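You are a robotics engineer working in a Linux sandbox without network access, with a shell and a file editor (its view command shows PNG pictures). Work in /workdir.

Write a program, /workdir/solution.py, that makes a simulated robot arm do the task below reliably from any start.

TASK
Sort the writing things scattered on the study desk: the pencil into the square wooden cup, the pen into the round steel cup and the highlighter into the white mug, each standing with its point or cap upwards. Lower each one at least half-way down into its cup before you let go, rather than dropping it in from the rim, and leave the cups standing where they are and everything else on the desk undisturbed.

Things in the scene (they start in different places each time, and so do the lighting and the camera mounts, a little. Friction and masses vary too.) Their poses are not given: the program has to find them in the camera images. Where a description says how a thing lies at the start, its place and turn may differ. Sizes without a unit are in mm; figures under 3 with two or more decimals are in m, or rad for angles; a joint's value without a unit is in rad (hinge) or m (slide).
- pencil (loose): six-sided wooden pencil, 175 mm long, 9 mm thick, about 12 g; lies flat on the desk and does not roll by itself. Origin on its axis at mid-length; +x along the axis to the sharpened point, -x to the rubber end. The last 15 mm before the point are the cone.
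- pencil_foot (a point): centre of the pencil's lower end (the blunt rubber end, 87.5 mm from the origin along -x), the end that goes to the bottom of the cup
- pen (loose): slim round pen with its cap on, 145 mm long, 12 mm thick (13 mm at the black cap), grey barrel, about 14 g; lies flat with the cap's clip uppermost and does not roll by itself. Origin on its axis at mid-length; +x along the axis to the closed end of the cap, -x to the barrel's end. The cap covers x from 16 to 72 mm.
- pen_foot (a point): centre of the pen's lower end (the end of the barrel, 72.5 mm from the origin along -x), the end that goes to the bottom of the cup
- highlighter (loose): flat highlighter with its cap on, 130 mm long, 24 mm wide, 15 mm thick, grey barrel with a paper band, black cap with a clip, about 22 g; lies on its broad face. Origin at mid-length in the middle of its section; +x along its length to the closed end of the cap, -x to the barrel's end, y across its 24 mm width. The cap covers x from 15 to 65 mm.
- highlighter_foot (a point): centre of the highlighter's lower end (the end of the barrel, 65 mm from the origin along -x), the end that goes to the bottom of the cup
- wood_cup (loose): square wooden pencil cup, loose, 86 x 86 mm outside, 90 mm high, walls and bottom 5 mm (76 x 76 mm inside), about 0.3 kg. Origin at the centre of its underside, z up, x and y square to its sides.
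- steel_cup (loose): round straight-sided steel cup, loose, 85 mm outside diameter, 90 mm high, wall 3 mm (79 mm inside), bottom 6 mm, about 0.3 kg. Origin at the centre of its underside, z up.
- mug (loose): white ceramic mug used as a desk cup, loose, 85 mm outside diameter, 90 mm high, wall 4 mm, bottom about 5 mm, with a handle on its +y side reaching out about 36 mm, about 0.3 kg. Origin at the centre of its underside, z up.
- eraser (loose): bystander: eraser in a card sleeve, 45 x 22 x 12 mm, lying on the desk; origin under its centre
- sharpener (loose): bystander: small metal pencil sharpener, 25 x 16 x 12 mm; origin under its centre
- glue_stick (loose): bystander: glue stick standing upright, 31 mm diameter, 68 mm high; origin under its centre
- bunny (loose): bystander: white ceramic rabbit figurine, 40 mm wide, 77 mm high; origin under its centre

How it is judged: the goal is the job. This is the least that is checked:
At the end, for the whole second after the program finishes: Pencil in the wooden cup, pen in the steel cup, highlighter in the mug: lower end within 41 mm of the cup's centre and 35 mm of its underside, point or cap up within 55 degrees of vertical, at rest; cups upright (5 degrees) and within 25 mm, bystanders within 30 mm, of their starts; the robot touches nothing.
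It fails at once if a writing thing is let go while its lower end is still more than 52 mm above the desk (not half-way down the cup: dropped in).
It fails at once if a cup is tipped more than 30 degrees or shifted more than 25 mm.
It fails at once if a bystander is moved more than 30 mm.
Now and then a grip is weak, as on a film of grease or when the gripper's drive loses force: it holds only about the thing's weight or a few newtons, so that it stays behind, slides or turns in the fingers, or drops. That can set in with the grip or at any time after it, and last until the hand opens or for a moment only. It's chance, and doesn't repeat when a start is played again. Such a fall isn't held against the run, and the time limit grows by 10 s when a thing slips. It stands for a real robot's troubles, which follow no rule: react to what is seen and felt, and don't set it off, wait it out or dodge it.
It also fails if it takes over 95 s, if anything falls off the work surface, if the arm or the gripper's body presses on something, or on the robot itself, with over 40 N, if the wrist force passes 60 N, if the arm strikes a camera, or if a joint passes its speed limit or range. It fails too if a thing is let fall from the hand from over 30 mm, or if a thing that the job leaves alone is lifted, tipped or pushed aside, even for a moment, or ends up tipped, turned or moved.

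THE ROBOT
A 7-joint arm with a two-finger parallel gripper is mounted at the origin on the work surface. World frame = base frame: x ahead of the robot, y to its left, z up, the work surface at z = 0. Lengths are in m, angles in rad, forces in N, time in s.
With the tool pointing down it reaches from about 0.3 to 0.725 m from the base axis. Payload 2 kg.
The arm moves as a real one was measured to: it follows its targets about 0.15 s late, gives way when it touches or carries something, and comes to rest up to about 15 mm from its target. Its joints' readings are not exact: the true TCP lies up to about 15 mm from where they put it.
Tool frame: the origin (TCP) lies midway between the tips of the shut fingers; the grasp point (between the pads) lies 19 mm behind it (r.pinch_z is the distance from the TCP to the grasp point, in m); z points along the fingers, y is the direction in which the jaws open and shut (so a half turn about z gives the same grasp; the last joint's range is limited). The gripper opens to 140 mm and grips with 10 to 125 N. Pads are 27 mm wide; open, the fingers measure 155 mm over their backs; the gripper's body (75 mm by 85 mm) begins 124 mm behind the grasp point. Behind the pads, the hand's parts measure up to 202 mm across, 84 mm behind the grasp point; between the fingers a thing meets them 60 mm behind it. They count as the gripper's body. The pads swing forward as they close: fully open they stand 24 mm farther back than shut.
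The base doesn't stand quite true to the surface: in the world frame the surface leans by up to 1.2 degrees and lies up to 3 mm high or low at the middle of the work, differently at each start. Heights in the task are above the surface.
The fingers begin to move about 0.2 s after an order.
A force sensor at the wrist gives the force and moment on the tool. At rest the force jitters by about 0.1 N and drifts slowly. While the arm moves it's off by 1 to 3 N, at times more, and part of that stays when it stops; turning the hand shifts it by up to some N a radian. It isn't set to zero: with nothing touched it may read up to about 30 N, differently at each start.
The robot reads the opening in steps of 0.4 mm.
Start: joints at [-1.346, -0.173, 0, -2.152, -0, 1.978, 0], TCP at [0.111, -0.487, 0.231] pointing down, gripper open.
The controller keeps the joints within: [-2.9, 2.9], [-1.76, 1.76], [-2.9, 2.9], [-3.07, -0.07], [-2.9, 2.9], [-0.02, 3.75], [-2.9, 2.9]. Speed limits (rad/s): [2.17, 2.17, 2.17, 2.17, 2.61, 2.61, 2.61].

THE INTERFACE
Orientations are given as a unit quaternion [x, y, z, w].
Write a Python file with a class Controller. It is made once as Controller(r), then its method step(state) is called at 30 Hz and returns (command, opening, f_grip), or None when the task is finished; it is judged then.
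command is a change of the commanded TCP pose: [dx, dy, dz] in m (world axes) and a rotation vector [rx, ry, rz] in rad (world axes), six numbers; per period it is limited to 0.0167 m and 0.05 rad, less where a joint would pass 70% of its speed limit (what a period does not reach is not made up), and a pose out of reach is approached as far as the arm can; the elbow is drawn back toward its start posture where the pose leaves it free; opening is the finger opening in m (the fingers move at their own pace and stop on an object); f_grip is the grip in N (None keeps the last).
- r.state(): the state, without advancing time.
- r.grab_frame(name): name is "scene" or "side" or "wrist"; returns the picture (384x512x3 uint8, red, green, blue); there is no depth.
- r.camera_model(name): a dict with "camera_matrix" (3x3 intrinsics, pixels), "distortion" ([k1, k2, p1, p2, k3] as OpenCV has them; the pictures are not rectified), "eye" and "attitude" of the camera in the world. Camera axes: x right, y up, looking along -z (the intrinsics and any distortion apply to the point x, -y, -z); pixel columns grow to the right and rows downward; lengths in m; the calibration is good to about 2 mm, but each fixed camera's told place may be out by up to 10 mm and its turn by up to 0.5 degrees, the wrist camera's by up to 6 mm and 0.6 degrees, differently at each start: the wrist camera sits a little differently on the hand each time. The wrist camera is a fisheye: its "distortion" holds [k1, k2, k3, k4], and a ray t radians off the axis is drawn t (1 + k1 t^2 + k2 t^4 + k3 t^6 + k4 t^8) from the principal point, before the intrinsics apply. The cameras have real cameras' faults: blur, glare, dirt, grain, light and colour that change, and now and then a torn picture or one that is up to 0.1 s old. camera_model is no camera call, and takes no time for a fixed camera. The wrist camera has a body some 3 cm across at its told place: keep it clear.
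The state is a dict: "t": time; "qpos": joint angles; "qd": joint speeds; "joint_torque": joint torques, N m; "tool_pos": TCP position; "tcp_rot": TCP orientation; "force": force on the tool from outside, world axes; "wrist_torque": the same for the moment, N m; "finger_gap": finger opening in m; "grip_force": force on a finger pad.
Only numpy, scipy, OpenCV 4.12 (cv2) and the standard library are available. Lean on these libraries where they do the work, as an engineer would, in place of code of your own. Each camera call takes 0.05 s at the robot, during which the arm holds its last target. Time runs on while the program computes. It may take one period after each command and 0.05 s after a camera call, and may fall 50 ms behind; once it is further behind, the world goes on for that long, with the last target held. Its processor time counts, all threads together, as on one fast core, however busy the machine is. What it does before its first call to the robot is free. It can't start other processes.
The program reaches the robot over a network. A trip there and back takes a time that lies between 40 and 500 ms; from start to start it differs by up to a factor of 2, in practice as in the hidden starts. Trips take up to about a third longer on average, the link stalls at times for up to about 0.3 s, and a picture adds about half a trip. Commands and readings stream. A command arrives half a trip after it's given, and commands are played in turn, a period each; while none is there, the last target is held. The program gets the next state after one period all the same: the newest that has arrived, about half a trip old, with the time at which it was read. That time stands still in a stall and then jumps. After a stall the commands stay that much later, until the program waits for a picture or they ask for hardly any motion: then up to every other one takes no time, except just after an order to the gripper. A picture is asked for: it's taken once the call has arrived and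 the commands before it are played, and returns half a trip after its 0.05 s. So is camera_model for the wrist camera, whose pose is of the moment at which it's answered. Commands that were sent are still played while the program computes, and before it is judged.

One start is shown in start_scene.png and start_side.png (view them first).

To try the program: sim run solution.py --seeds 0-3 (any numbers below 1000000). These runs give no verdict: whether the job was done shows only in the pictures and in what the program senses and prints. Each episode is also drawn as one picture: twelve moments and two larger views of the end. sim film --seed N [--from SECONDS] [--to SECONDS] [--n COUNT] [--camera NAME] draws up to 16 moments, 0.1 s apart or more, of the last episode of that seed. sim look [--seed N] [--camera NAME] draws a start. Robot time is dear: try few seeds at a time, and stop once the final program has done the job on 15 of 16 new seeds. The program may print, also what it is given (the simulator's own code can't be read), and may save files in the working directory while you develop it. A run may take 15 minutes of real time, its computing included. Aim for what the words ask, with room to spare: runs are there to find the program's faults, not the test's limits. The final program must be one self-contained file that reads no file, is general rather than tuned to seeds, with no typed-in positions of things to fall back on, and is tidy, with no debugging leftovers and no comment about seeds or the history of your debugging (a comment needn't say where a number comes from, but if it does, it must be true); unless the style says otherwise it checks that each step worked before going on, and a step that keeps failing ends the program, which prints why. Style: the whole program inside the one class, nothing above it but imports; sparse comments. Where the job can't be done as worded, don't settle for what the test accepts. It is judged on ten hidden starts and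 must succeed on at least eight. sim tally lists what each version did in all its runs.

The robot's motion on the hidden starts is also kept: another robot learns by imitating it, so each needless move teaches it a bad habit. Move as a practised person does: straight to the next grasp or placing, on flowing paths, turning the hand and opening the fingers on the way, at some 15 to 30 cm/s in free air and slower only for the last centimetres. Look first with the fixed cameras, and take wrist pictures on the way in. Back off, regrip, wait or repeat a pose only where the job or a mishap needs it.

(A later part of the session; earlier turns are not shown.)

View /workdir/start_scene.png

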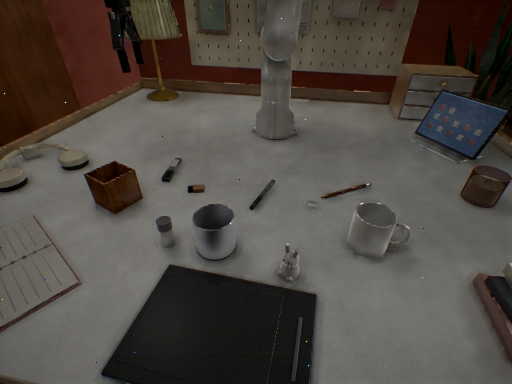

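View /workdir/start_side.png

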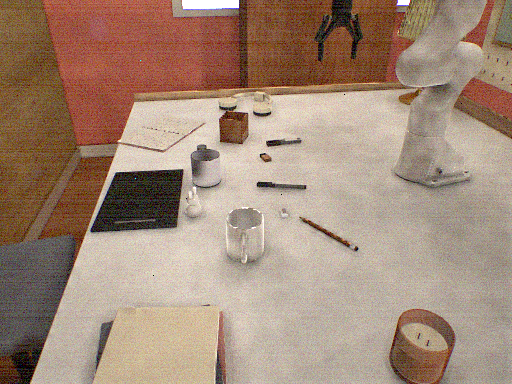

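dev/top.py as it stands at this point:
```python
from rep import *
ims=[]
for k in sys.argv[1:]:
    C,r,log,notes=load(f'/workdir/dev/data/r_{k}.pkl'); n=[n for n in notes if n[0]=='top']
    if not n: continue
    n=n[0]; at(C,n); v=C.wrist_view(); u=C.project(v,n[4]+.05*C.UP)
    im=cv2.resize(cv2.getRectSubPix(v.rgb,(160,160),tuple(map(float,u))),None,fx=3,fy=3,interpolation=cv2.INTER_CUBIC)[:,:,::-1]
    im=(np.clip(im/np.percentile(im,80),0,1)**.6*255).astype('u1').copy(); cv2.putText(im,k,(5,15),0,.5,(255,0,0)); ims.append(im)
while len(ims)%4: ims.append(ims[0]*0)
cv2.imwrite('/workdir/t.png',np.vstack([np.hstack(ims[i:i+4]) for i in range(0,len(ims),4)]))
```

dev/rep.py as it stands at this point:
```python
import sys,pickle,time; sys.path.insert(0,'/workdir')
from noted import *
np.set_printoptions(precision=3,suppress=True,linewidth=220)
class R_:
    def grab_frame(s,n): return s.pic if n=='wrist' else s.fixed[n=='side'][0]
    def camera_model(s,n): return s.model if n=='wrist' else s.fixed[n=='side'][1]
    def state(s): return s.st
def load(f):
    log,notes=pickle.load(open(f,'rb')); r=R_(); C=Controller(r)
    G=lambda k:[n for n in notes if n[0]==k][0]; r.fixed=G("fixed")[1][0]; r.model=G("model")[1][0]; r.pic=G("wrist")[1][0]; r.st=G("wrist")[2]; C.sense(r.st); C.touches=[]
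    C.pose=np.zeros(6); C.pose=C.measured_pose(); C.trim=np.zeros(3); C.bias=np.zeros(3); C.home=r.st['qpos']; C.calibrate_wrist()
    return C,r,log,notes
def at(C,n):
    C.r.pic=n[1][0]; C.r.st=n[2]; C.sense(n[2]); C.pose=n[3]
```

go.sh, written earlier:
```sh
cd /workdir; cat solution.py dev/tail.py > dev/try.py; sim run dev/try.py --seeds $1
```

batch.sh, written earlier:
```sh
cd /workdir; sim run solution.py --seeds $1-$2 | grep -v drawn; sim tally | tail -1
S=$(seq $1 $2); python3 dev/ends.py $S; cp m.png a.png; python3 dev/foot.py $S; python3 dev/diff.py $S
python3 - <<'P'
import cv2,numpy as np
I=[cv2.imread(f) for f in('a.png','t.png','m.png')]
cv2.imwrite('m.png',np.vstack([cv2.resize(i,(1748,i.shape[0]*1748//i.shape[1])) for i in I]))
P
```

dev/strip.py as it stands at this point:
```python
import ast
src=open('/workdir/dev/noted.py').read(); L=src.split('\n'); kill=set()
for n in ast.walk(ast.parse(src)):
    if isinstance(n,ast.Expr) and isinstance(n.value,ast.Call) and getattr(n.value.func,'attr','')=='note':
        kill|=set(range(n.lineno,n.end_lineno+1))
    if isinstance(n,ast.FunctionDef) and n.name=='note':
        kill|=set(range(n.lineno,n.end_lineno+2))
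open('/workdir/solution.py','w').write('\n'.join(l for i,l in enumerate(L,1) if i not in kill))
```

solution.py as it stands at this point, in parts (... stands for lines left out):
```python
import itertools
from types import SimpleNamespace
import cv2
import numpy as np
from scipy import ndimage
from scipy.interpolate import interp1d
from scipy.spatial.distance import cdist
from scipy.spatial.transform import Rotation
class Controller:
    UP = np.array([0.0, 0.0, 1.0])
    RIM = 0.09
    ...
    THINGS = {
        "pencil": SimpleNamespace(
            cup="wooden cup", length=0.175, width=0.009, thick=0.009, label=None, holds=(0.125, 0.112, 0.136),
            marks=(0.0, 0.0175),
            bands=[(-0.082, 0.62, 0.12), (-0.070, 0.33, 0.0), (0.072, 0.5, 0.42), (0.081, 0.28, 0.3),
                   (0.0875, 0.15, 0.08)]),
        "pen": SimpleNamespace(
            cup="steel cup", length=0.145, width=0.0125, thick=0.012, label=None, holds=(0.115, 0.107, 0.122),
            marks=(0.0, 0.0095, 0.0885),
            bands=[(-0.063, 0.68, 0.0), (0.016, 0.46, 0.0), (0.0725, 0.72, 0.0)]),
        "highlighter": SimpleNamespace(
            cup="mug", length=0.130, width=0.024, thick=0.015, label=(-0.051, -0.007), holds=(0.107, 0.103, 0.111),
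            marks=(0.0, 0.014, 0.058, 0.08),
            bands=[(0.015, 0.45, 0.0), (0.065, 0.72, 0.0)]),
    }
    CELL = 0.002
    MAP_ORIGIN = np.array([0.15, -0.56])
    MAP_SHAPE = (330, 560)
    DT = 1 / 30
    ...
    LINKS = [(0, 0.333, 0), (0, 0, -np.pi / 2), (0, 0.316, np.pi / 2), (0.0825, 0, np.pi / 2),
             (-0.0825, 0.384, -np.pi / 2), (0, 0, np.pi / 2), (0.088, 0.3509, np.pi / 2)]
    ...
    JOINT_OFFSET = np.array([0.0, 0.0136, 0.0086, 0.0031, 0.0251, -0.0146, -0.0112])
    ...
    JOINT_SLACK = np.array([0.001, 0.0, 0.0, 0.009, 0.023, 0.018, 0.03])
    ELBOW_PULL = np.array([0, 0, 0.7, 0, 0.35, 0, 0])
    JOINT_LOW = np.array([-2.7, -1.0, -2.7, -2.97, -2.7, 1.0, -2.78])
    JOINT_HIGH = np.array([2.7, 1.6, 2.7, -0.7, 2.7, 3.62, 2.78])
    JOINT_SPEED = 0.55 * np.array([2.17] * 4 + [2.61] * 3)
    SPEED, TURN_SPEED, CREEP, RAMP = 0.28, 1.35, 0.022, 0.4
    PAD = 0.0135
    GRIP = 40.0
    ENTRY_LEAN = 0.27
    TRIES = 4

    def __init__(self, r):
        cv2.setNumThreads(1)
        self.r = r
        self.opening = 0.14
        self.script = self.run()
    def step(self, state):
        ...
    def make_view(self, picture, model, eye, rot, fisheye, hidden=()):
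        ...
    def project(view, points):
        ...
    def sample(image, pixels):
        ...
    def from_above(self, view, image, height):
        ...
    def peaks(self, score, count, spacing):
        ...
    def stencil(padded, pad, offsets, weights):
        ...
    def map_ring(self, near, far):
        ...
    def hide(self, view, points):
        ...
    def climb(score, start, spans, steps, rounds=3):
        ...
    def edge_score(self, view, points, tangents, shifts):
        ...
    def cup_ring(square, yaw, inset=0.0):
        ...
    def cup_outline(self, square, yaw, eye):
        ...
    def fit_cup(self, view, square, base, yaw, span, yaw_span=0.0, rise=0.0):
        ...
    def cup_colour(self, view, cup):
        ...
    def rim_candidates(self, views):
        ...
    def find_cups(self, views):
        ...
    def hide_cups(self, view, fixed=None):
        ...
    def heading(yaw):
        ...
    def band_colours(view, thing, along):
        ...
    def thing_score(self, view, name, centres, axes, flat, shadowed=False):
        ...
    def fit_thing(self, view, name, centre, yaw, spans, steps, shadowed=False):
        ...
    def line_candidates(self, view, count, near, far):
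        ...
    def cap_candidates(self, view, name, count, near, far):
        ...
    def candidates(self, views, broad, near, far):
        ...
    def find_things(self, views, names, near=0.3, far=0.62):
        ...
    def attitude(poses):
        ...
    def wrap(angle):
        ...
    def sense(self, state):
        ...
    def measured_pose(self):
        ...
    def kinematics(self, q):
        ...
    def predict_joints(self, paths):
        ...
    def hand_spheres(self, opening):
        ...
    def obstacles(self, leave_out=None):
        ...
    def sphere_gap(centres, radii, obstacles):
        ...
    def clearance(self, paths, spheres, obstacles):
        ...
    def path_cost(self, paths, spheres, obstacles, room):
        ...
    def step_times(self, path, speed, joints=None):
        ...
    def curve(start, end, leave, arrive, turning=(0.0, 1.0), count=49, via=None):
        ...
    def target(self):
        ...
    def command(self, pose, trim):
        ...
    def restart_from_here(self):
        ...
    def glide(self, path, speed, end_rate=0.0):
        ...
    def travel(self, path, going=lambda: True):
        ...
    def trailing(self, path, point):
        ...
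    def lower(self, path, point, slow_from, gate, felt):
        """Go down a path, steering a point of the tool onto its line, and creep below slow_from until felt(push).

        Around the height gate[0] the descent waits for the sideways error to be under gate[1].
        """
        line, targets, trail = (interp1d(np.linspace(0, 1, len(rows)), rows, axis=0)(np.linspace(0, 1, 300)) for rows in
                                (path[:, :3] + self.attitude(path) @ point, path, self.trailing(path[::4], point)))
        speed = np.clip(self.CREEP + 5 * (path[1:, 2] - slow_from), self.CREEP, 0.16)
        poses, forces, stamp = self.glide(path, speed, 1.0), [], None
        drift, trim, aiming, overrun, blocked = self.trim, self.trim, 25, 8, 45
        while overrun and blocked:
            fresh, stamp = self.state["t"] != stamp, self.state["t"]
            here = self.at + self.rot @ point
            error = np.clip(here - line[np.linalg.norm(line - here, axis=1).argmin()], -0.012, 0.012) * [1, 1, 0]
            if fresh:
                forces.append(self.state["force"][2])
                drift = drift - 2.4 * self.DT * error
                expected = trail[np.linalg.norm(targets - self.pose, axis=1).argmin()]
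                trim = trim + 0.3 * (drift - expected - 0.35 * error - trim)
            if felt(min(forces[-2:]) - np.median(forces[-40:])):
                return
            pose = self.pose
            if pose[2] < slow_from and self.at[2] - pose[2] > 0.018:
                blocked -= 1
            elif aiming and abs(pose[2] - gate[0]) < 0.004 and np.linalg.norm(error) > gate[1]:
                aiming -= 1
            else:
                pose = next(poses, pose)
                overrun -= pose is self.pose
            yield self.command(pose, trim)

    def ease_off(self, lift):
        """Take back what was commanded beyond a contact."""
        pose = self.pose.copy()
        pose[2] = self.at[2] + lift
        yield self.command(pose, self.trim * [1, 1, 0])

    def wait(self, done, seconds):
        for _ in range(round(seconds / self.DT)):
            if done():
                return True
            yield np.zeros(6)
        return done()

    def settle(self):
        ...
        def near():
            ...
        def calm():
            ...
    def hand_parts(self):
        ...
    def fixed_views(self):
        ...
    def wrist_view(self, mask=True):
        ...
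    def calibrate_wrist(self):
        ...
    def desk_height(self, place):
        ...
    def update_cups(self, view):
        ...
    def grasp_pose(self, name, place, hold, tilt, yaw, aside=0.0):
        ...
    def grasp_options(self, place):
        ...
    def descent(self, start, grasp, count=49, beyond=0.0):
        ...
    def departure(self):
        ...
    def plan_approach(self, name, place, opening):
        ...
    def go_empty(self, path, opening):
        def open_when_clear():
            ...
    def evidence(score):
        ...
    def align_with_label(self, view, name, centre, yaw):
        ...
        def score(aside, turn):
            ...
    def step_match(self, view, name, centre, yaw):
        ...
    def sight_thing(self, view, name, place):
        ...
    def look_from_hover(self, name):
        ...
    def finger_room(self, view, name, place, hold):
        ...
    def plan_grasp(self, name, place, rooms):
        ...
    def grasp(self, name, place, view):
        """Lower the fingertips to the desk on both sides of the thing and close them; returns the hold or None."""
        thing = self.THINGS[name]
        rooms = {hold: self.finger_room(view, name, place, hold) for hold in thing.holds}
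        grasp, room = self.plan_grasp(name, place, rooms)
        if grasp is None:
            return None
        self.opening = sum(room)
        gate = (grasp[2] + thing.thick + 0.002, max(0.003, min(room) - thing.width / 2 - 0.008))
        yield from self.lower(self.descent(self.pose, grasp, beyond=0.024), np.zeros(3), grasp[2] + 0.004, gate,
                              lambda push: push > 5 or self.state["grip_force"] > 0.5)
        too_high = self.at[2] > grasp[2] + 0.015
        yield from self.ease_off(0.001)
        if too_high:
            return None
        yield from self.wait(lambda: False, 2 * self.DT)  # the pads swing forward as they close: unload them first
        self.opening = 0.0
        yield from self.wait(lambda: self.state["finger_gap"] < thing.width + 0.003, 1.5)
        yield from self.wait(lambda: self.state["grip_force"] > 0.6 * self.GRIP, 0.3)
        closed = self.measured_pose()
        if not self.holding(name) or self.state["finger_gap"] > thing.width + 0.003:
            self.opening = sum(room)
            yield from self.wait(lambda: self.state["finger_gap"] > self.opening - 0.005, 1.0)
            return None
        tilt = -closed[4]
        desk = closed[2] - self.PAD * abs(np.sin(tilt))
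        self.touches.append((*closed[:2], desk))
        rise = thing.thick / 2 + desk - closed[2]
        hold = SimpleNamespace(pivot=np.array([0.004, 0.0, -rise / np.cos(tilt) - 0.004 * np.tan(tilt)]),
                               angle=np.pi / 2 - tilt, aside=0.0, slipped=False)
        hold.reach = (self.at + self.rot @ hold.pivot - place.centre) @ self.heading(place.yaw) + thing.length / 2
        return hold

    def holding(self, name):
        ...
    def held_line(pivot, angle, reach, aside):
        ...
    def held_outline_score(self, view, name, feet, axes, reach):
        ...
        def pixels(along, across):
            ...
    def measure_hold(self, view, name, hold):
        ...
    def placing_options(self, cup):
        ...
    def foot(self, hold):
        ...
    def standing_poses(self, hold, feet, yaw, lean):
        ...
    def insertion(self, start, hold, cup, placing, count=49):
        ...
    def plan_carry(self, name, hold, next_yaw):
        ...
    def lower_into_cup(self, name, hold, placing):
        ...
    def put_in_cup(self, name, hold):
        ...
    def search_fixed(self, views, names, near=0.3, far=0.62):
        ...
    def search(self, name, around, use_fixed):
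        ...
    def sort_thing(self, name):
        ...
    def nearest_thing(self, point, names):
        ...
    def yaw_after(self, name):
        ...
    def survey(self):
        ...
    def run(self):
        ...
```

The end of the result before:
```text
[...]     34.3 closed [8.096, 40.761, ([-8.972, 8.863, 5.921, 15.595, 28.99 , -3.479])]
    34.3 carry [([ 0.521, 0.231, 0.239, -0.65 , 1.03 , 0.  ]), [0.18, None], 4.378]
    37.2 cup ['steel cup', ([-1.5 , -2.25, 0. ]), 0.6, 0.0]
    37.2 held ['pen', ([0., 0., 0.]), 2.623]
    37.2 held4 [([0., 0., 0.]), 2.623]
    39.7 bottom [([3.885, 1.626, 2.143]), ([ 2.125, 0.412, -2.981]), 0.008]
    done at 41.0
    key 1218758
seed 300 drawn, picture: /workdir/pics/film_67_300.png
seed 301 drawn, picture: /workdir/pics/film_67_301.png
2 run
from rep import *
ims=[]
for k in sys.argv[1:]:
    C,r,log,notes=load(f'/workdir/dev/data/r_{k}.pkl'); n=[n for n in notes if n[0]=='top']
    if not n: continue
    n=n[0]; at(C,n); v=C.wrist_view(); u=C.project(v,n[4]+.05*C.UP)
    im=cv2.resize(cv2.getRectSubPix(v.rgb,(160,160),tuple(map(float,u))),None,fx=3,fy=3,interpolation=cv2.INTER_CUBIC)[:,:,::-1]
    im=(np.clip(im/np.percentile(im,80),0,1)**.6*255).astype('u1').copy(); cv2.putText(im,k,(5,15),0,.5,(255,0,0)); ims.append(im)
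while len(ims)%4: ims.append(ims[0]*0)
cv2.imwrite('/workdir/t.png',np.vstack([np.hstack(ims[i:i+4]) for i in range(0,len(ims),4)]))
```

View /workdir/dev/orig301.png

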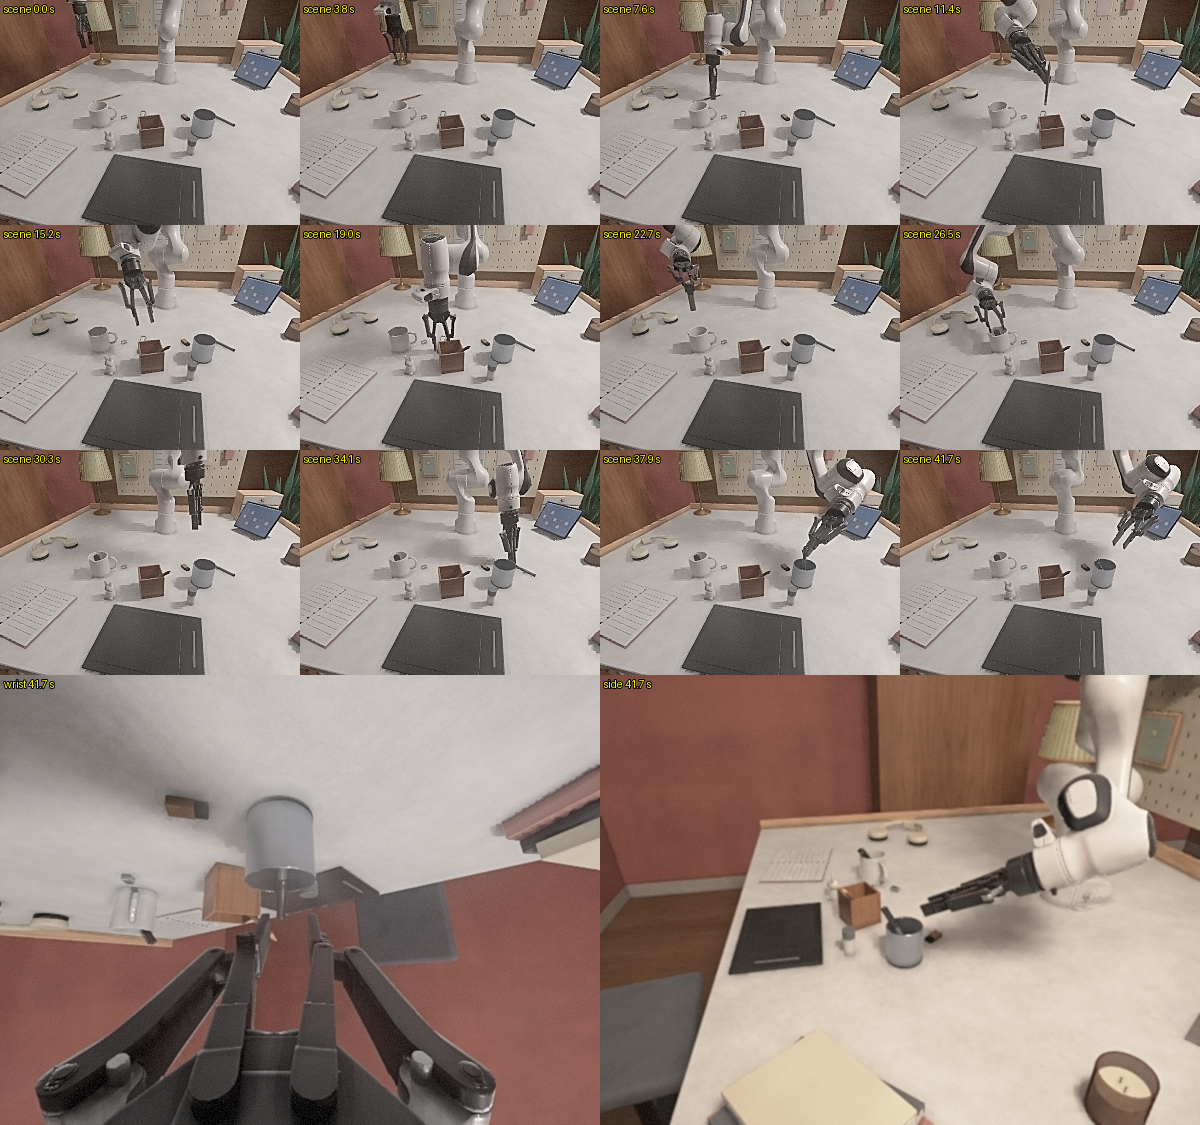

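```bash
cd /workdir/dev; python3 top.py 1168901 1218758; cat > t14.py <<'EOF'
from rep import *
C,r,log,notes=load(f'/workdir/dev/data/r_{sys.argv[1]}.pkl')
F=np.array([l[0]['force'] for l in log]); i=np.linalg.norm(F-F[0],axis=1).argmax()
for st,pose,trim,op in log[i-40:i+22]:
    C.sense(st); print('%.2f'%st['t'],(C.at*1e3).round(1),((pose[:3]+trim)*1e3).round(1),(st['force']-F[i-45]).round(1),'op %.0f gap %.0f grip %.0f'%(op*1e3,st['finger_gap']*1e3,st['grip_force']))
print(log[i][0]['qpos'])
EOF
python3 t14.py 1218758
```

View /workdir/t.png

```text
32.82 [395.  265.4  53.9] [400.5 279.9   8.6] [-0.2  2.   0.6] op 46 gap 46 grip 0
32.86 [395.5 267.   48.3] [400.2 280.2   7.5] [0.2 0.7 0.5] op 46 gap 46 grip 0
32.88 [395.8 267.9  44.7] [399.9 280.6   6.4] [-0.5  1.5  0.8] op 46 gap 46 grip 0
32.92 [396.1 268.9  39.9] [399.7 281.    5.3] [-0.3  1.2 -0.2] op 46 gap 46 grip 0
32.95 [396.3 269.8  35. ] [399.6 281.4   4.2] [-0.5  1.7  0.1] op 46 gap 46 grip 0
32.98 [396.3 270.6  31.5] [399.5 281.8   3.3] [-1.1  1.6 -1.8] op 46 gap 46 grip 0
33.01 [396.  271.6  27. ] [399.5 282.1   2.6] [-0.9  1.9 -2.6] op 46 gap 46 grip 0
33.04 [395.7 272.4  22.8] [399.6 282.4   1.8] [-0.8  2.4 -1.8] op 46 gap 46 grip 0
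33.08 [395.4 273.   18.3] [399.7 282.7   1.1] [-1.4  1.7 -0.8] op 46 gap 46 grip 0
33.12 [395.2 273.3  14.4] [399.9 283.    0.4] [-0.8  1.2 -0.8] op 46 gap 46 grip 0
33.16 [395.1 273.5  11.8] [400.  283.3  -0.4] [-0.6  0.2 -0.9] op 46 gap 46 grip 0
33.19 [395.1 273.7   9.7] [400.2 283.6  -1.1] [-1.1  0.2 -1.5] op 46 gap 46 grip 0
33.23 [395.  274.1   7.9] [400.3 283.9  -1.8] [-1.4  0.3 -0.5] op 46 gap 46 grip 0
33.26 [394.9 274.6   6.5] [400.5 284.1  -2.6] [-0.9  0.7 -0.6] op 46 gap 46 grip 0
33.28 [394.7 275.2   5.6] [400.6 284.3  -3.3] [-0.8  0.5 -1. ] op 46 gap 46 grip 0
33.32 [394.5 276.    4.6] [400.8 284.4  -4. ] [-1.6  0.2 -1.1] op 46 gap 46 grip 0
33.35 [394.3 276.8   3.7] [401.  284.5  -4.8] [-1.8  0.7 -0.7] op 46 gap 46 grip 0
33.38 [394.  277.6   2.9] [401.2 284.5  -5.5] [-1.5  0.5 -0.4] op 46 gap 46 grip 0
33.42 [393.8 278.5   2.1] [401.4 284.4  -6.2] [-1.6  0.7 -0.9] op 46 gap 46 grip 0
33.46 [393.6 279.    1.5] [401.7 284.4  -7. ] [-1.5  0.5 -1. ] op 46 gap 46 grip 0
33.49 [393.6 279.4   0.9] [402.  284.3  -7.7] [-1.4  0.4 -0.8] op 46 gap 46 grip 0
33.51 [393.7 279.6   0.7] [402.3 284.2  -8.4] [-1.5  0.4 -0.7] op 46 gap 46 grip 0
33.54 [393.8 279.7   0.1] [402.3 284.2   1.1] [-2.8 -0.9  2.3] op 46 gap 46 grip 2
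33.58 [394.  279.6  -0.4] [402.3 284.2   1.1] [-8.9 -2.7 17.8] op 46 gap 46 grip 10
33.62 [393.9 279.7  -0.4] [402.3 284.2   1.1] [-8.9 -4.9 16.9] op 46 gap 46 grip 9
33.64 [393.9 279.7  -0.4] [402.3 284.2   1.1] [-8.7 -4.9 16.1] op 0 gap 46 grip 8
33.68 [394.  279.6  -0.4] [402.3 284.2   1.1] [-9.3 -4.  17.5] op 0 gap 46 grip 9
33.72 [394.  279.6  -0.5] [402.3 284.2   1.1] [-10.   -4.7  20.1] op 0 gap 46 grip 10
33.74 [394.  279.5  -0.5] [402.3 284.2   1.1] [-10.5  -5.1  20.8] op 0 gap 46 grip 11
33.79 [394.  279.5  -0.6] [402.3 284.2   1.1] [-11.4  -5.6  22.2] op 0 gap 46 grip 11
33.82 [394.  279.4  -0.7] [402.3 284.2   1.1] [-11.7  -5.6  23. ] op 0 gap 46 grip 12
33.86 [394.  279.4  -0.7] [402.3 284.2   1.1] [-12.7  -5.4  24.7] op 0 gap 47 grip 13
33.89 [394.1 279.4  -0.7] [402.3 284.2   1.1] [-12.1  -6.3  23.7] op 0 gap 46 grip 12
33.92 [394.2 279.5  -0.3] [402.3 284.2   1.1] [-10.3  -4.8  13.6] op 0 gap 46 grip 7
33.95 [394.2 279.3  -0.3] [402.3 284.2   1.1] [-9.1 -2.2 10.5] op 0 gap 46 grip 5
33.97 [394.2 279.2  -0.3] [402.3 284.2   1.1] [-8.5 -1.7 10.4] op 0 gap 46 grip 5
34.00 [394.1 279.3  -0.3] [402.3 284.2   1.1] [-7.  -2.6 10.1] op 0 gap 46 grip 5
34.06 [394.  279.2  -0.4] [402.3 284.2   1.1] [-7.4 -2.9 10.4] op 0 gap 46 grip 5
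34.09 [394.  279.2  -0.4] [402.3 284.2   1.1] [-7.7 -3.2 10.6] op 0 gap 46 grip 5
34.11 [394.  279.2  -0.4] [402.3 284.2   1.1] [-10.7  -2.   15.8] op 0 gap 46 grip 8
34.16 [390.7 282.3  -0.2] [402.3 284.2   1.1] [-33.   -9.4  53.6] op 0 gap 35 grip 27
34.19 [387.4 284.9   0.8] [402.3 284.2   1.1] [-13.7   3.2   7.4] op 0 gap 26 grip 5
34.23 [386.9 287.2   2.2] [402.3 284.2   1.1] [-3.3  3.3  0. ] op 0 gap 18 grip 0
34.26 [388.2 287.9   3. ] [402.3 284.2   1.1] [-3.   3.8  1. ] op 0 gap 10 grip 18
34.29 [389.7 286.7   3. ] [402.1 283.9   1.9] [-1.7  2.4 -0.1] op 0 gap 8 grip 41
34.38 [395.7 281.    2.6] [401.9 283.6   3.4] [-0.1 -0.3  3.5] op 0 gap 8 grip 41
34.42 [397.4 279.4   2.5] [401.8 283.3   5.8] [-0.4 -0.   4.7] op 0 gap 8 grip 41
34.45 [398.7 278.4   2.5] [401.7 283.    8.9] [-1.3  0.1  4.1] op 0 gap 8 grip 41
34.47 [399.1 278.1   2.5] [401.6 282.7  12.7] [-1.   0.2  4.3] op 0 gap 8 grip 41
34.49 [399.5 278.    2.5] [401.6 282.4  17.4] [-0.8 -0.1  5. ] op 0 gap 8 grip 41
34.49 [399.5 278.    2.5] [401.6 282.1  22.9] [-0.8 -0.1  5. ] op 0 gap 8 grip 41
34.49 [399.5 278.    2.5] [401.9 281.7  29. ] [-0.8 -0.1  5. ] op 0 gap 8 grip 41
34.61 [399.4 278.5   2.4] [402.2 281.4  35.8] [-0.9 -0.1  4.4] op 0 gap 8 grip 41
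34.65 [399.1 279.    2.4] [402.7 281.   43.3] [-0.8  0.3  4.5] op 0 gap 8 grip 41
34.68 [398.8 279.4   2.4] [403.5 280.5  51.3] [-0.8 -0.   3.5] op 0 gap 8 grip 41
34.72 [398.6 280.    2.5] [404.4 280.   59.7] [-1.2 -0.3  2.2] op 0 gap 8 grip 41
34.73 [398.5 280.3   2.6] [405.5 279.5  67.7] [-1.  -0.   1.3] op 0 gap 8 grip 41
34.78 [398.5 281.    3. ] [406.7 278.9  75.3] [-0.9  0.4 -1.6] op 0 gap 8 grip 41
34.81 [398.9 281.3   3.5] [408.  278.4  82.4] [-1.5  0.1 -1.7] op 0 gap 8 grip 41
34.85 [400.3 281.8   5.3] [409.3 277.8  88.6] [-1.9  0.3 -2. ] op 0 gap 8 grip 41
34.88 [401.8 282.2   7.7] [410.6 277.2  94.6] [-1.8  0.8 -1.5] op 0 gap 8 grip 41
34.92 [403.4 282.5  10.9] [412.  276.6 100.6] [-2.   0.4 -1.6] op 0 gap 8 grip 41
[-0.042  0.034  0.667 -2.729  0.313  3.025  2.566]
```

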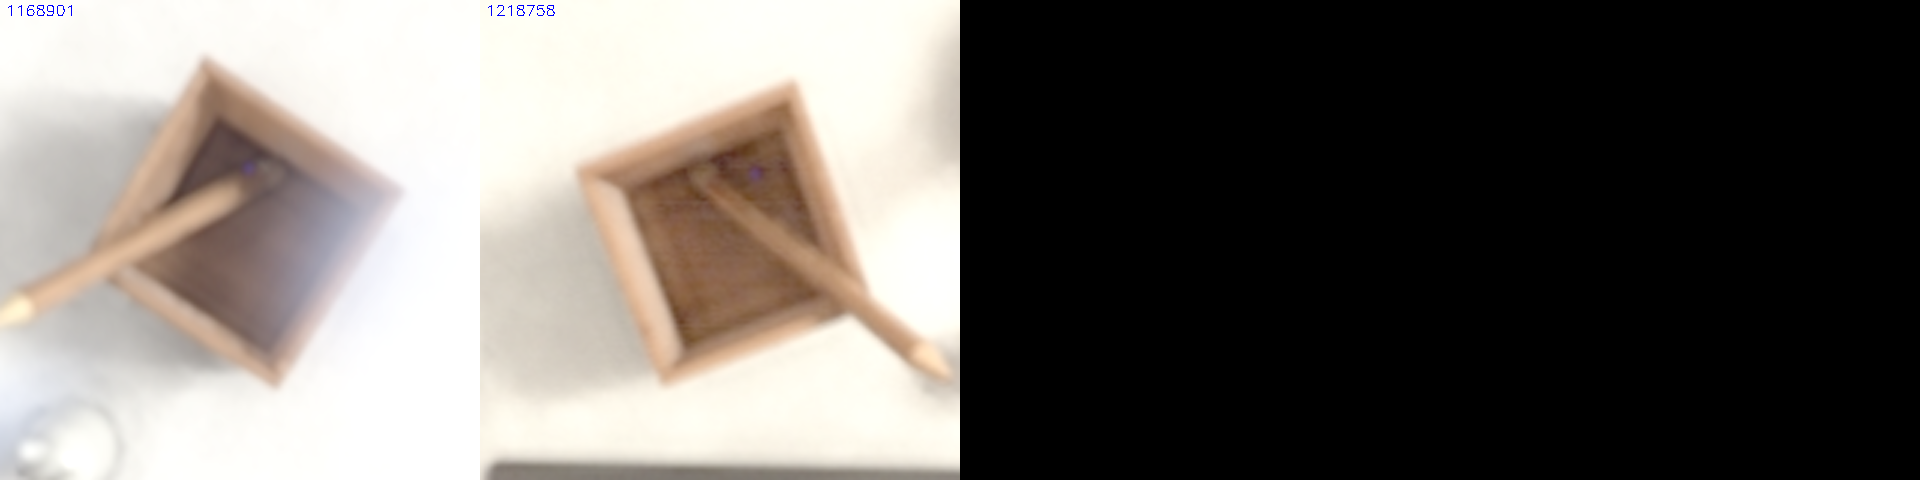

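```bash
cd /workdir/dev; cat > t15.py <<'EOF'
from rep import *
import glob
c=Controller(None)
for k in (sys.argv[1:] or '1419126 1106848 1179024 1209020 1371332 1410988 1485763 1184203 1279166 1168901 1218758'.split()):
    log,notes=pickle.load(open(f'/workdir/dev/data/r_{k}.pkl','rb'))
    t=np.array([l[0]['t'] for l in log]); F=np.array([l[0]['force'] for l in log]); G=np.array([l[0]['finger_gap'] for l in log]); op=np.array([l[3] for l in log])
    Z=c.kinematics(np.array([l[0]['qpos'] for l in log])+c.JOINT_OFFSET)[0][:,2,3]*1e3; ZC=np.array([l[1][2]+l[2][2] for l in log])*1e3
    for n in notes:
        if n[0]=='touch':
            i=np.searchsorted(t,n[2]['t']); F0=np.median(F[i-30:i-3],0); f=F[:,2]-F0[2]; j=i+np.argmax(G[i:i+60]<G[i]-.003); e=j+np.argmax(np.diff(G[j:j+20])>-.0005)
            print(k,'tilt %.2f r %.2f gap %.0f'%(-n[3][4],np.hypot(*n[3][:2]),G[i]*1e3),'F@0,1,2,3',f[i:i+4].round(0),'max %.0f'%f[i:j-4].max(),'resid %.0f'%f[j-3],'spike %.0f'%np.linalg.norm(F[j-2:e+2]-F0,axis=1).max(),'| ease %.1f cmd@contact %.1f dz before %.1f closed %.1f'%(ZC[i+2]-ZC[i-1],ZC[i-11]-Z[i],Z[j-3]-Z[i],Z[e+1]-Z[i]),'dt %.2f'%(t[j]-t[i]))
EOF
python3 t15.py
```

```text
1419126 tilt 0.42 r 0.52 gap 58 F@0,1,2,3 [6. 7. 7. 6.] max 9 resid 3 spike 5 | ease 10.0 cmd@contact -1.7 dz before 0.1 closed 2.5 dt 0.52
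1419126 tilt 0.42 r 0.55 gap 36 F@0,1,2,3 [5. 5. 6. 6.] max 9 resid -0 spike 5 | ease 11.4 cmd@contact -3.1 dz before 1.9 closed 2.8 dt 0.54
1419126 tilt 0.30 r 0.54 gap 33 F@0,1,2,3 [10.  7.  7.  9.] max 15 resid 3 spike 3 | ease 13.0 cmd@contact -4.6 dz before 0.2 closed 0.9 dt 0.63
1106848 tilt 0.42 r 0.45 gap 43 F@0,1,2,3 [10.  8.  8.  8.] max 11 resid 4 spike 6 | ease 10.5 cmd@contact -2.2 dz before 0.2 closed 1.6 dt 0.53
1106848 tilt 0.42 r 0.43 gap 46 F@0,1,2,3 [1. 9. 7. 7.] max 11 resid 3 spike 10 | ease 9.6 cmd@contact -1.3 dz before 0.0 closed 1.9 dt 0.50
1106848 tilt 0.42 r 0.44 gap 46 F@0,1,2,3 [1. 9. 7. 7.] max 10 resid 4 spike 10 | ease 9.6 cmd@contact -1.3 dz before -0.1 closed 1.8 dt 0.51
1106848 tilt 0.42 r 0.51 gap 48 F@0,1,2,3 [3. 7. 4. 6.] max 7 resid 1 spike 6 | ease 10.6 cmd@contact -2.3 dz before 0.2 closed 2.0 dt 0.48
1179024 tilt 0.30 r 0.46 gap 36 F@0,1,2,3 [ 1. 16. 12. 10.] max 16 resid 4 spike 11 | ease 11.2 cmd@contact -2.8 dz before 0.0 closed 1.0 dt 0.68
1179024 tilt 0.42 r 0.49 gap 43 F@0,1,2,3 [6. 5. 5. 6.] max 7 resid 4 spike 6 | ease 9.8 cmd@contact -1.4 dz before 0.2 closed 1.6 dt 0.47
1179024 tilt 0.42 r 0.50 gap 43 F@0,1,2,3 [4. 9. 6. 6.] max 10 resid 1 spike 6 | ease 13.2 cmd@contact -4.9 dz before 0.3 closed 1.3 dt 0.60
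1179024 tilt 0.42 r 0.48 gap 58 F@0,1,2,3 [1. 7. 6. 5.] max 9 resid 1 spike 6 | ease 11.8 cmd@contact -3.4 dz before 0.1 closed 2.3 dt 0.64
1209020 tilt 0.42 r 0.47 gap 49 F@0,1,2,3 [7. 8. 7. 7.] max 8 resid 2 spike 5 | ease 9.2 cmd@contact -0.9 dz before 0.2 closed 1.9 dt 0.47
1209020 tilt 0.42 r 0.49 gap 43 F@0,1,2,3 [4. 4. 4. 4.] max 5 resid 2 spike 3 | ease 7.9 cmd@contact 0.5 dz before 0.2 closed 1.2 dt 0.45
1209020 tilt 0.42 r 0.49 gap 46 F@0,1,2,3 [2. 6. 5. 5.] max 9 resid 1 spike 4 | ease 11.4 cmd@contact -3.0 dz before 0.0 closed 1.1 dt 0.63
1371332 tilt 0.42 r 0.53 gap 48 F@0,1,2,3 [1. 5. 3. 3.] max 5 resid -0 spike 5 | ease 11.2 cmd@contact -2.9 dz before 0.4 closed 1.2 dt 0.73
1371332 tilt 0.42 r 0.45 gap 43 F@0,1,2,3 [ 8. 10. 10.  9.] max 14 resid 2 spike 5 | ease 12.2 cmd@contact -3.8 dz before 0.2 closed 1.2 dt 0.65
1371332 tilt 0.42 r 0.49 gap 46 F@0,1,2,3 [1. 7. 8. 9.] max 12 resid 1 spike 8 | ease 9.9 cmd@contact -1.6 dz before -0.1 closed 1.2 dt 0.51
1410988 tilt 0.42 r 0.52 gap 33 F@0,1,2,3 [6. 5. 5. 5.] max 7 resid 0 spike 5 | ease 10.6 cmd@contact -2.3 dz before 0.4 closed 1.2 dt 0.52
1410988 tilt 0.17 r 0.41 gap 48 F@0,1,2,3 [15. 13. 12. 12.] max 17 resid -0 spike 1 | ease 9.5 cmd@contact -1.2 dz before 1.3 closed 2.6 dt 0.52
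1410988 tilt 0.42 r 0.47 gap 46 F@0,1,2,3 [7. 8. 6. 7.] max 12 resid -0 spike 15 | ease 11.8 cmd@contact -3.5 dz before 0.6 closed 1.7 dt 0.54
1485763 tilt 0.04 r 0.48 gap 33 F@0,1,2,3 [12.  9.  9.  9.] max 15 resid -0 spike 14 | ease 13.6 cmd@contact -5.2 dz before 0.3 closed 1.1 dt 0.70
1485763 tilt 0.42 r 0.47 gap 46 F@0,1,2,3 [1. 6. 6. 7.] max 11 resid 2 spike 5 | ease 8.4 cmd@contact -0.1 dz before -0.0 closed 1.5 dt 0.49
1485763 tilt 0.17 r 0.42 gap 48 F@0,1,2,3 [20. 12. 11. 11.] max 20 resid 2 spike 7 | ease 10.0 cmd@contact -1.7 dz before 0.3 closed 2.1 dt 0.57
1184203 tilt 0.42 r 0.50 gap 48 F@0,1,2,3 [9. 5. 6. 5.] max 9 resid 0 spike 9 | ease 12.1 cmd@contact -3.8 dz before 0.5 closed 2.3 dt 0.53
1184203 tilt 0.42 r 0.49 gap 43 F@0,1,2,3 [2. 8. 6. 6.] max 8 resid 1 spike 10 | ease 12.0 cmd@contact -3.7 dz before 0.1 closed 1.8 dt 0.57
1279166 tilt 0.42 r 0.50 gap 36 F@0,1,2,3 [6. 5. 5. 5.] max 8 resid 0 spike 4 | ease 12.5 cmd@contact -4.2 dz before 0.5 closed 1.3 dt 0.57
1279166 tilt 0.42 r 0.45 gap 43 F@0,1,2,3 [4. 4. 8. 8.] max 9 resid 1 spike 5 | ease 8.9 cmd@contact -0.5 dz before 0.2 closed 1.3 dt 0.53
1279166 tilt 0.04 r 0.49 gap 55 F@0,1,2,3 [ 5. 12. 10. 13.] max 15 resid 2 spike 6 | ease 9.4 cmd@contact -1.1 dz before -0.1 closed 1.6 dt 0.49
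1168901 tilt 0.42 r 0.53 gap 48 F@0,1,2,3 [8. 5. 5. 5.] max 8 resid 1 spike 14 | ease 10.4 cmd@contact -2.1 dz before 0.4 closed 1.9 dt 0.52
1168901 tilt 0.04 r 0.50 gap 33 F@0,1,2,3 [6. 7. 8. 7.] max 13 resid 0 spike 16 | ease 13.1 cmd@contact -4.8 dz before 0.3 closed 1.1 dt 0.68
1168901 tilt 0.42 r 0.54 gap 46 F@0,1,2,3 [6. 5. 5. 5.] max 7 resid 0 spike 1 | ease 10.0 cmd@contact -1.6 dz before 0.5 closed 1.8 dt 0.47
1218758 tilt 0.17 r 0.41 gap 43 F@0,1,2,3 [ 4. 16. 13. 12.] max 16 resid 8 spike 20 | ease 7.9 cmd@contact 0.5 dz before -0.1 closed 1.8 dt 0.50
1218758 tilt 0.04 r 0.54 gap 48 F@0,1,2,3 [14.  3.  5.  6.] max 14 resid 2 spike 9 | ease 8.9 cmd@contact -0.5 dz before 0.2 closed 1.7 dt 0.47
1218758 tilt 0.30 r 0.49 gap 46 F@0,1,2,3 [ 3. 18. 18. 17.] max 25 resid 11 spike 64 | ease 9.5 cmd@contact -1.2 dz before -0.4 closed 2.5 dt 0.62
```

```bash
cd /workdir/dev; cat > e7.py <<'EOF'
s=open('/workdir/dev/noted.py').read()
def rep(a,b):
    global s
    assert s.count(a)==1,(s.count(a),a)
    s=s.replace(a,b)
rep('''            if felt(min(forces[-2:]) - np.median(forces[-40:])):
''','''            self.free_force = np.median(forces[-40:])
            if felt(min(forces[-2:]) - self.free_force):
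''')
rep('''        yield from self.wait(lambda: False, 2 * self.DT)  # the pads swing forward as they close: unload them first
''','''        yield from self.unload()
''')
rep('''    def wait(self, done''','''    def unload(self):
        """After a hard contact, back off by the push that is left: the pads swing forward as they close."""
        pushes = []

        def eased():
            pushes.append(self.state["force"][2] - self.free_force)
            return len(pushes) > 3 and (max(pushes[1:4]) < 10 or pushes[-3] < max(pushes[:-2]) - 5)

        if (yield from self.wait(eased, 1.2)) and max(pushes[1:4]) >= 10:
            lift = np.clip((pushes[-1] - 1) / self.STIFFNESS, 0, 0.008)
            yield self.command(self.pose + lift * np.eye(6)[2], self.trim)
            yield np.zeros(6)

    def wait(self, done''')
rep('''    GRIP = 40.0
''','''    GRIP = 40.0
    STIFFNESS = 1400.0
''')
open('/workdir/dev/noted.py','w').write(s)
EOF
python3 e7.py; cd ..; sed -i 's/TOP=True/TOP=False/' dev/tail.py; bash dev/go.sh 301 | grep -v "cup\|held\|carry\|approach"; cd dev; python3 t15.py 1218758
```

```text
seed 301: ran (42.73 s, 1.75 s of it while the program computed)
  peaks (forces smoothed over 0.04 s; joint_speed as a share of its limit): {'wrist_N': 25.67, 'joint_speed': 0.7}
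  printed:
    5.2 sight ['pencil', ([-0.119, 7.901, 0.  ]), 0.053, 0.898, 0.902, 3.291, 0.377]
    5.2 grasp [[0.112, 0.17, 2.137], [0.018, 0.022], 5.351]
    7.1 touch [([ 0.279, 0.768, -1.422, 13.734, 28.016, 8.191])]
    8.1 closed [6.624, 26.166, ([ 3.993, -2.765, 1.486, 11.11 , 18.71 , 8.819])]
    13.8 bottom [([3.805, 0.342, 0.825]), ([-1.68 , 0.684, 2.534]), 0.006]
    16.9 sight ['highlighter', ([ 2.725, -1.912, 0.  ]), -0.065, 0.849, 0.861, 0.483, 1.694]
    16.9 grasp [[0.103, 0.04, 0.105], [0.029, 0.019], 2.339]
    19.5 touch [([ 0.022, -0.845, -6.822, 17.449, -18.092,  8.279])]
    20.1 closed [21.712, 40.904, ([ 1.588,  1.368, -4.959, 20.133, -14.774,  4.4 ])]
    26.4 bottom [([ 7.45 , -1.338, 6.705]), ([-3.595, 1.634, 3.254]), 0.022]
    31.8 sight ['pen', ([-1.782, 6.653, 0.  ]), -0.009, 0.899, 0.831, 1.993, 0.647]
    31.8 grasp [[0.115, 0.3, -2.269], [0.023, 0.023], 2.805]
    33.7 touch [([ -4.33 ,  2.07 ,  3.107, 13.266, 27.652, -11.447])]
    34.8 closed [8.464, 40.922, ([ -2.105,  3.759,  4.636, -7.841, 22.594, -11.599])]
    40.0 bottom [([4.652, 2.224, 7.668]), ([ 2.043, 0.452, -2.915]), 0.008]
    done at 41.3
    key 1218758
seed 301 drawn, picture: /workdir/pics/film_68_301.png
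1 run
1218758 tilt 0.17 r 0.41 gap 39 F@0,1,2,3 [ 9. 15. 12. 11.] max 15 resid 0 spike 9 | ease 8.0 cmd@contact 0.4 dz before 1.4 closed 3.3 dt 0.83
1218758 tilt 0.04 r 0.54 gap 48 F@0,1,2,3 [14.  5.  6.  7.] max 14 resid 2 spike 8 | ease 8.5 cmd@contact -0.2 dz before 0.2 closed 1.9 dt 0.53
1218758 tilt 0.30 r 0.48 gap 46 F@0,1,2,3 [ 6. 20. 18. 16.] max 24 resid -0 spike 1 | ease 8.9 cmd@contact -0.6 dz before 0.1 closed 1.7 dt 0.98
```

```bash
cd /workdir; sed -i 's/(pushes\[-1\] - 1) \/ self.STIFFNESS/(pushes[-1] - 3) \/ self.STIFFNESS/; s/    STIFFNESS = 1400.0/    STIFFNESS = 1400.0  # N\/m, pressing down/' dev/noted.py; python3 dev/strip.py; awk 'length>120{print FNR": "$0}' solution.py; bash dev/batch.sh 400 403
```

View /workdir/m.png

```text
seed 400: ran (38.38 s, 2.3 s of it while the program computed)
  peaks (forces smoothed over 0.04 s; joint_speed as a share of its limit): {'wrist_N': 11.1, 'joint_speed': 0.58}
seed 401: ran (40.44 s, 2.53 s of it while the program computed)
  peaks (forces smoothed over 0.04 s; joint_speed as a share of its limit): {'wrist_N': 16.23, 'joint_speed': 0.58}
seed 402: ran (38.43 s, 1.89 s of it while the program computed)
  peaks (forces smoothed over 0.04 s; joint_speed as a share of its limit): {'wrist_N': 17.01, 'joint_speed': 0.58}
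seed 403: ran (40.69 s, 2.15 s of it while the program computed)
  peaks (forces smoothed over 0.04 s; joint_speed as a share of its limit): {'wrist_N': 15.03, 'joint_speed': 0.57}
4 run
version 19, solution.py as it stands: 4 runs, on seeds 400-403; peak wrist force 17 N, highest fall 2 mm, largest shift of a thing to be left alone 0 mm
```

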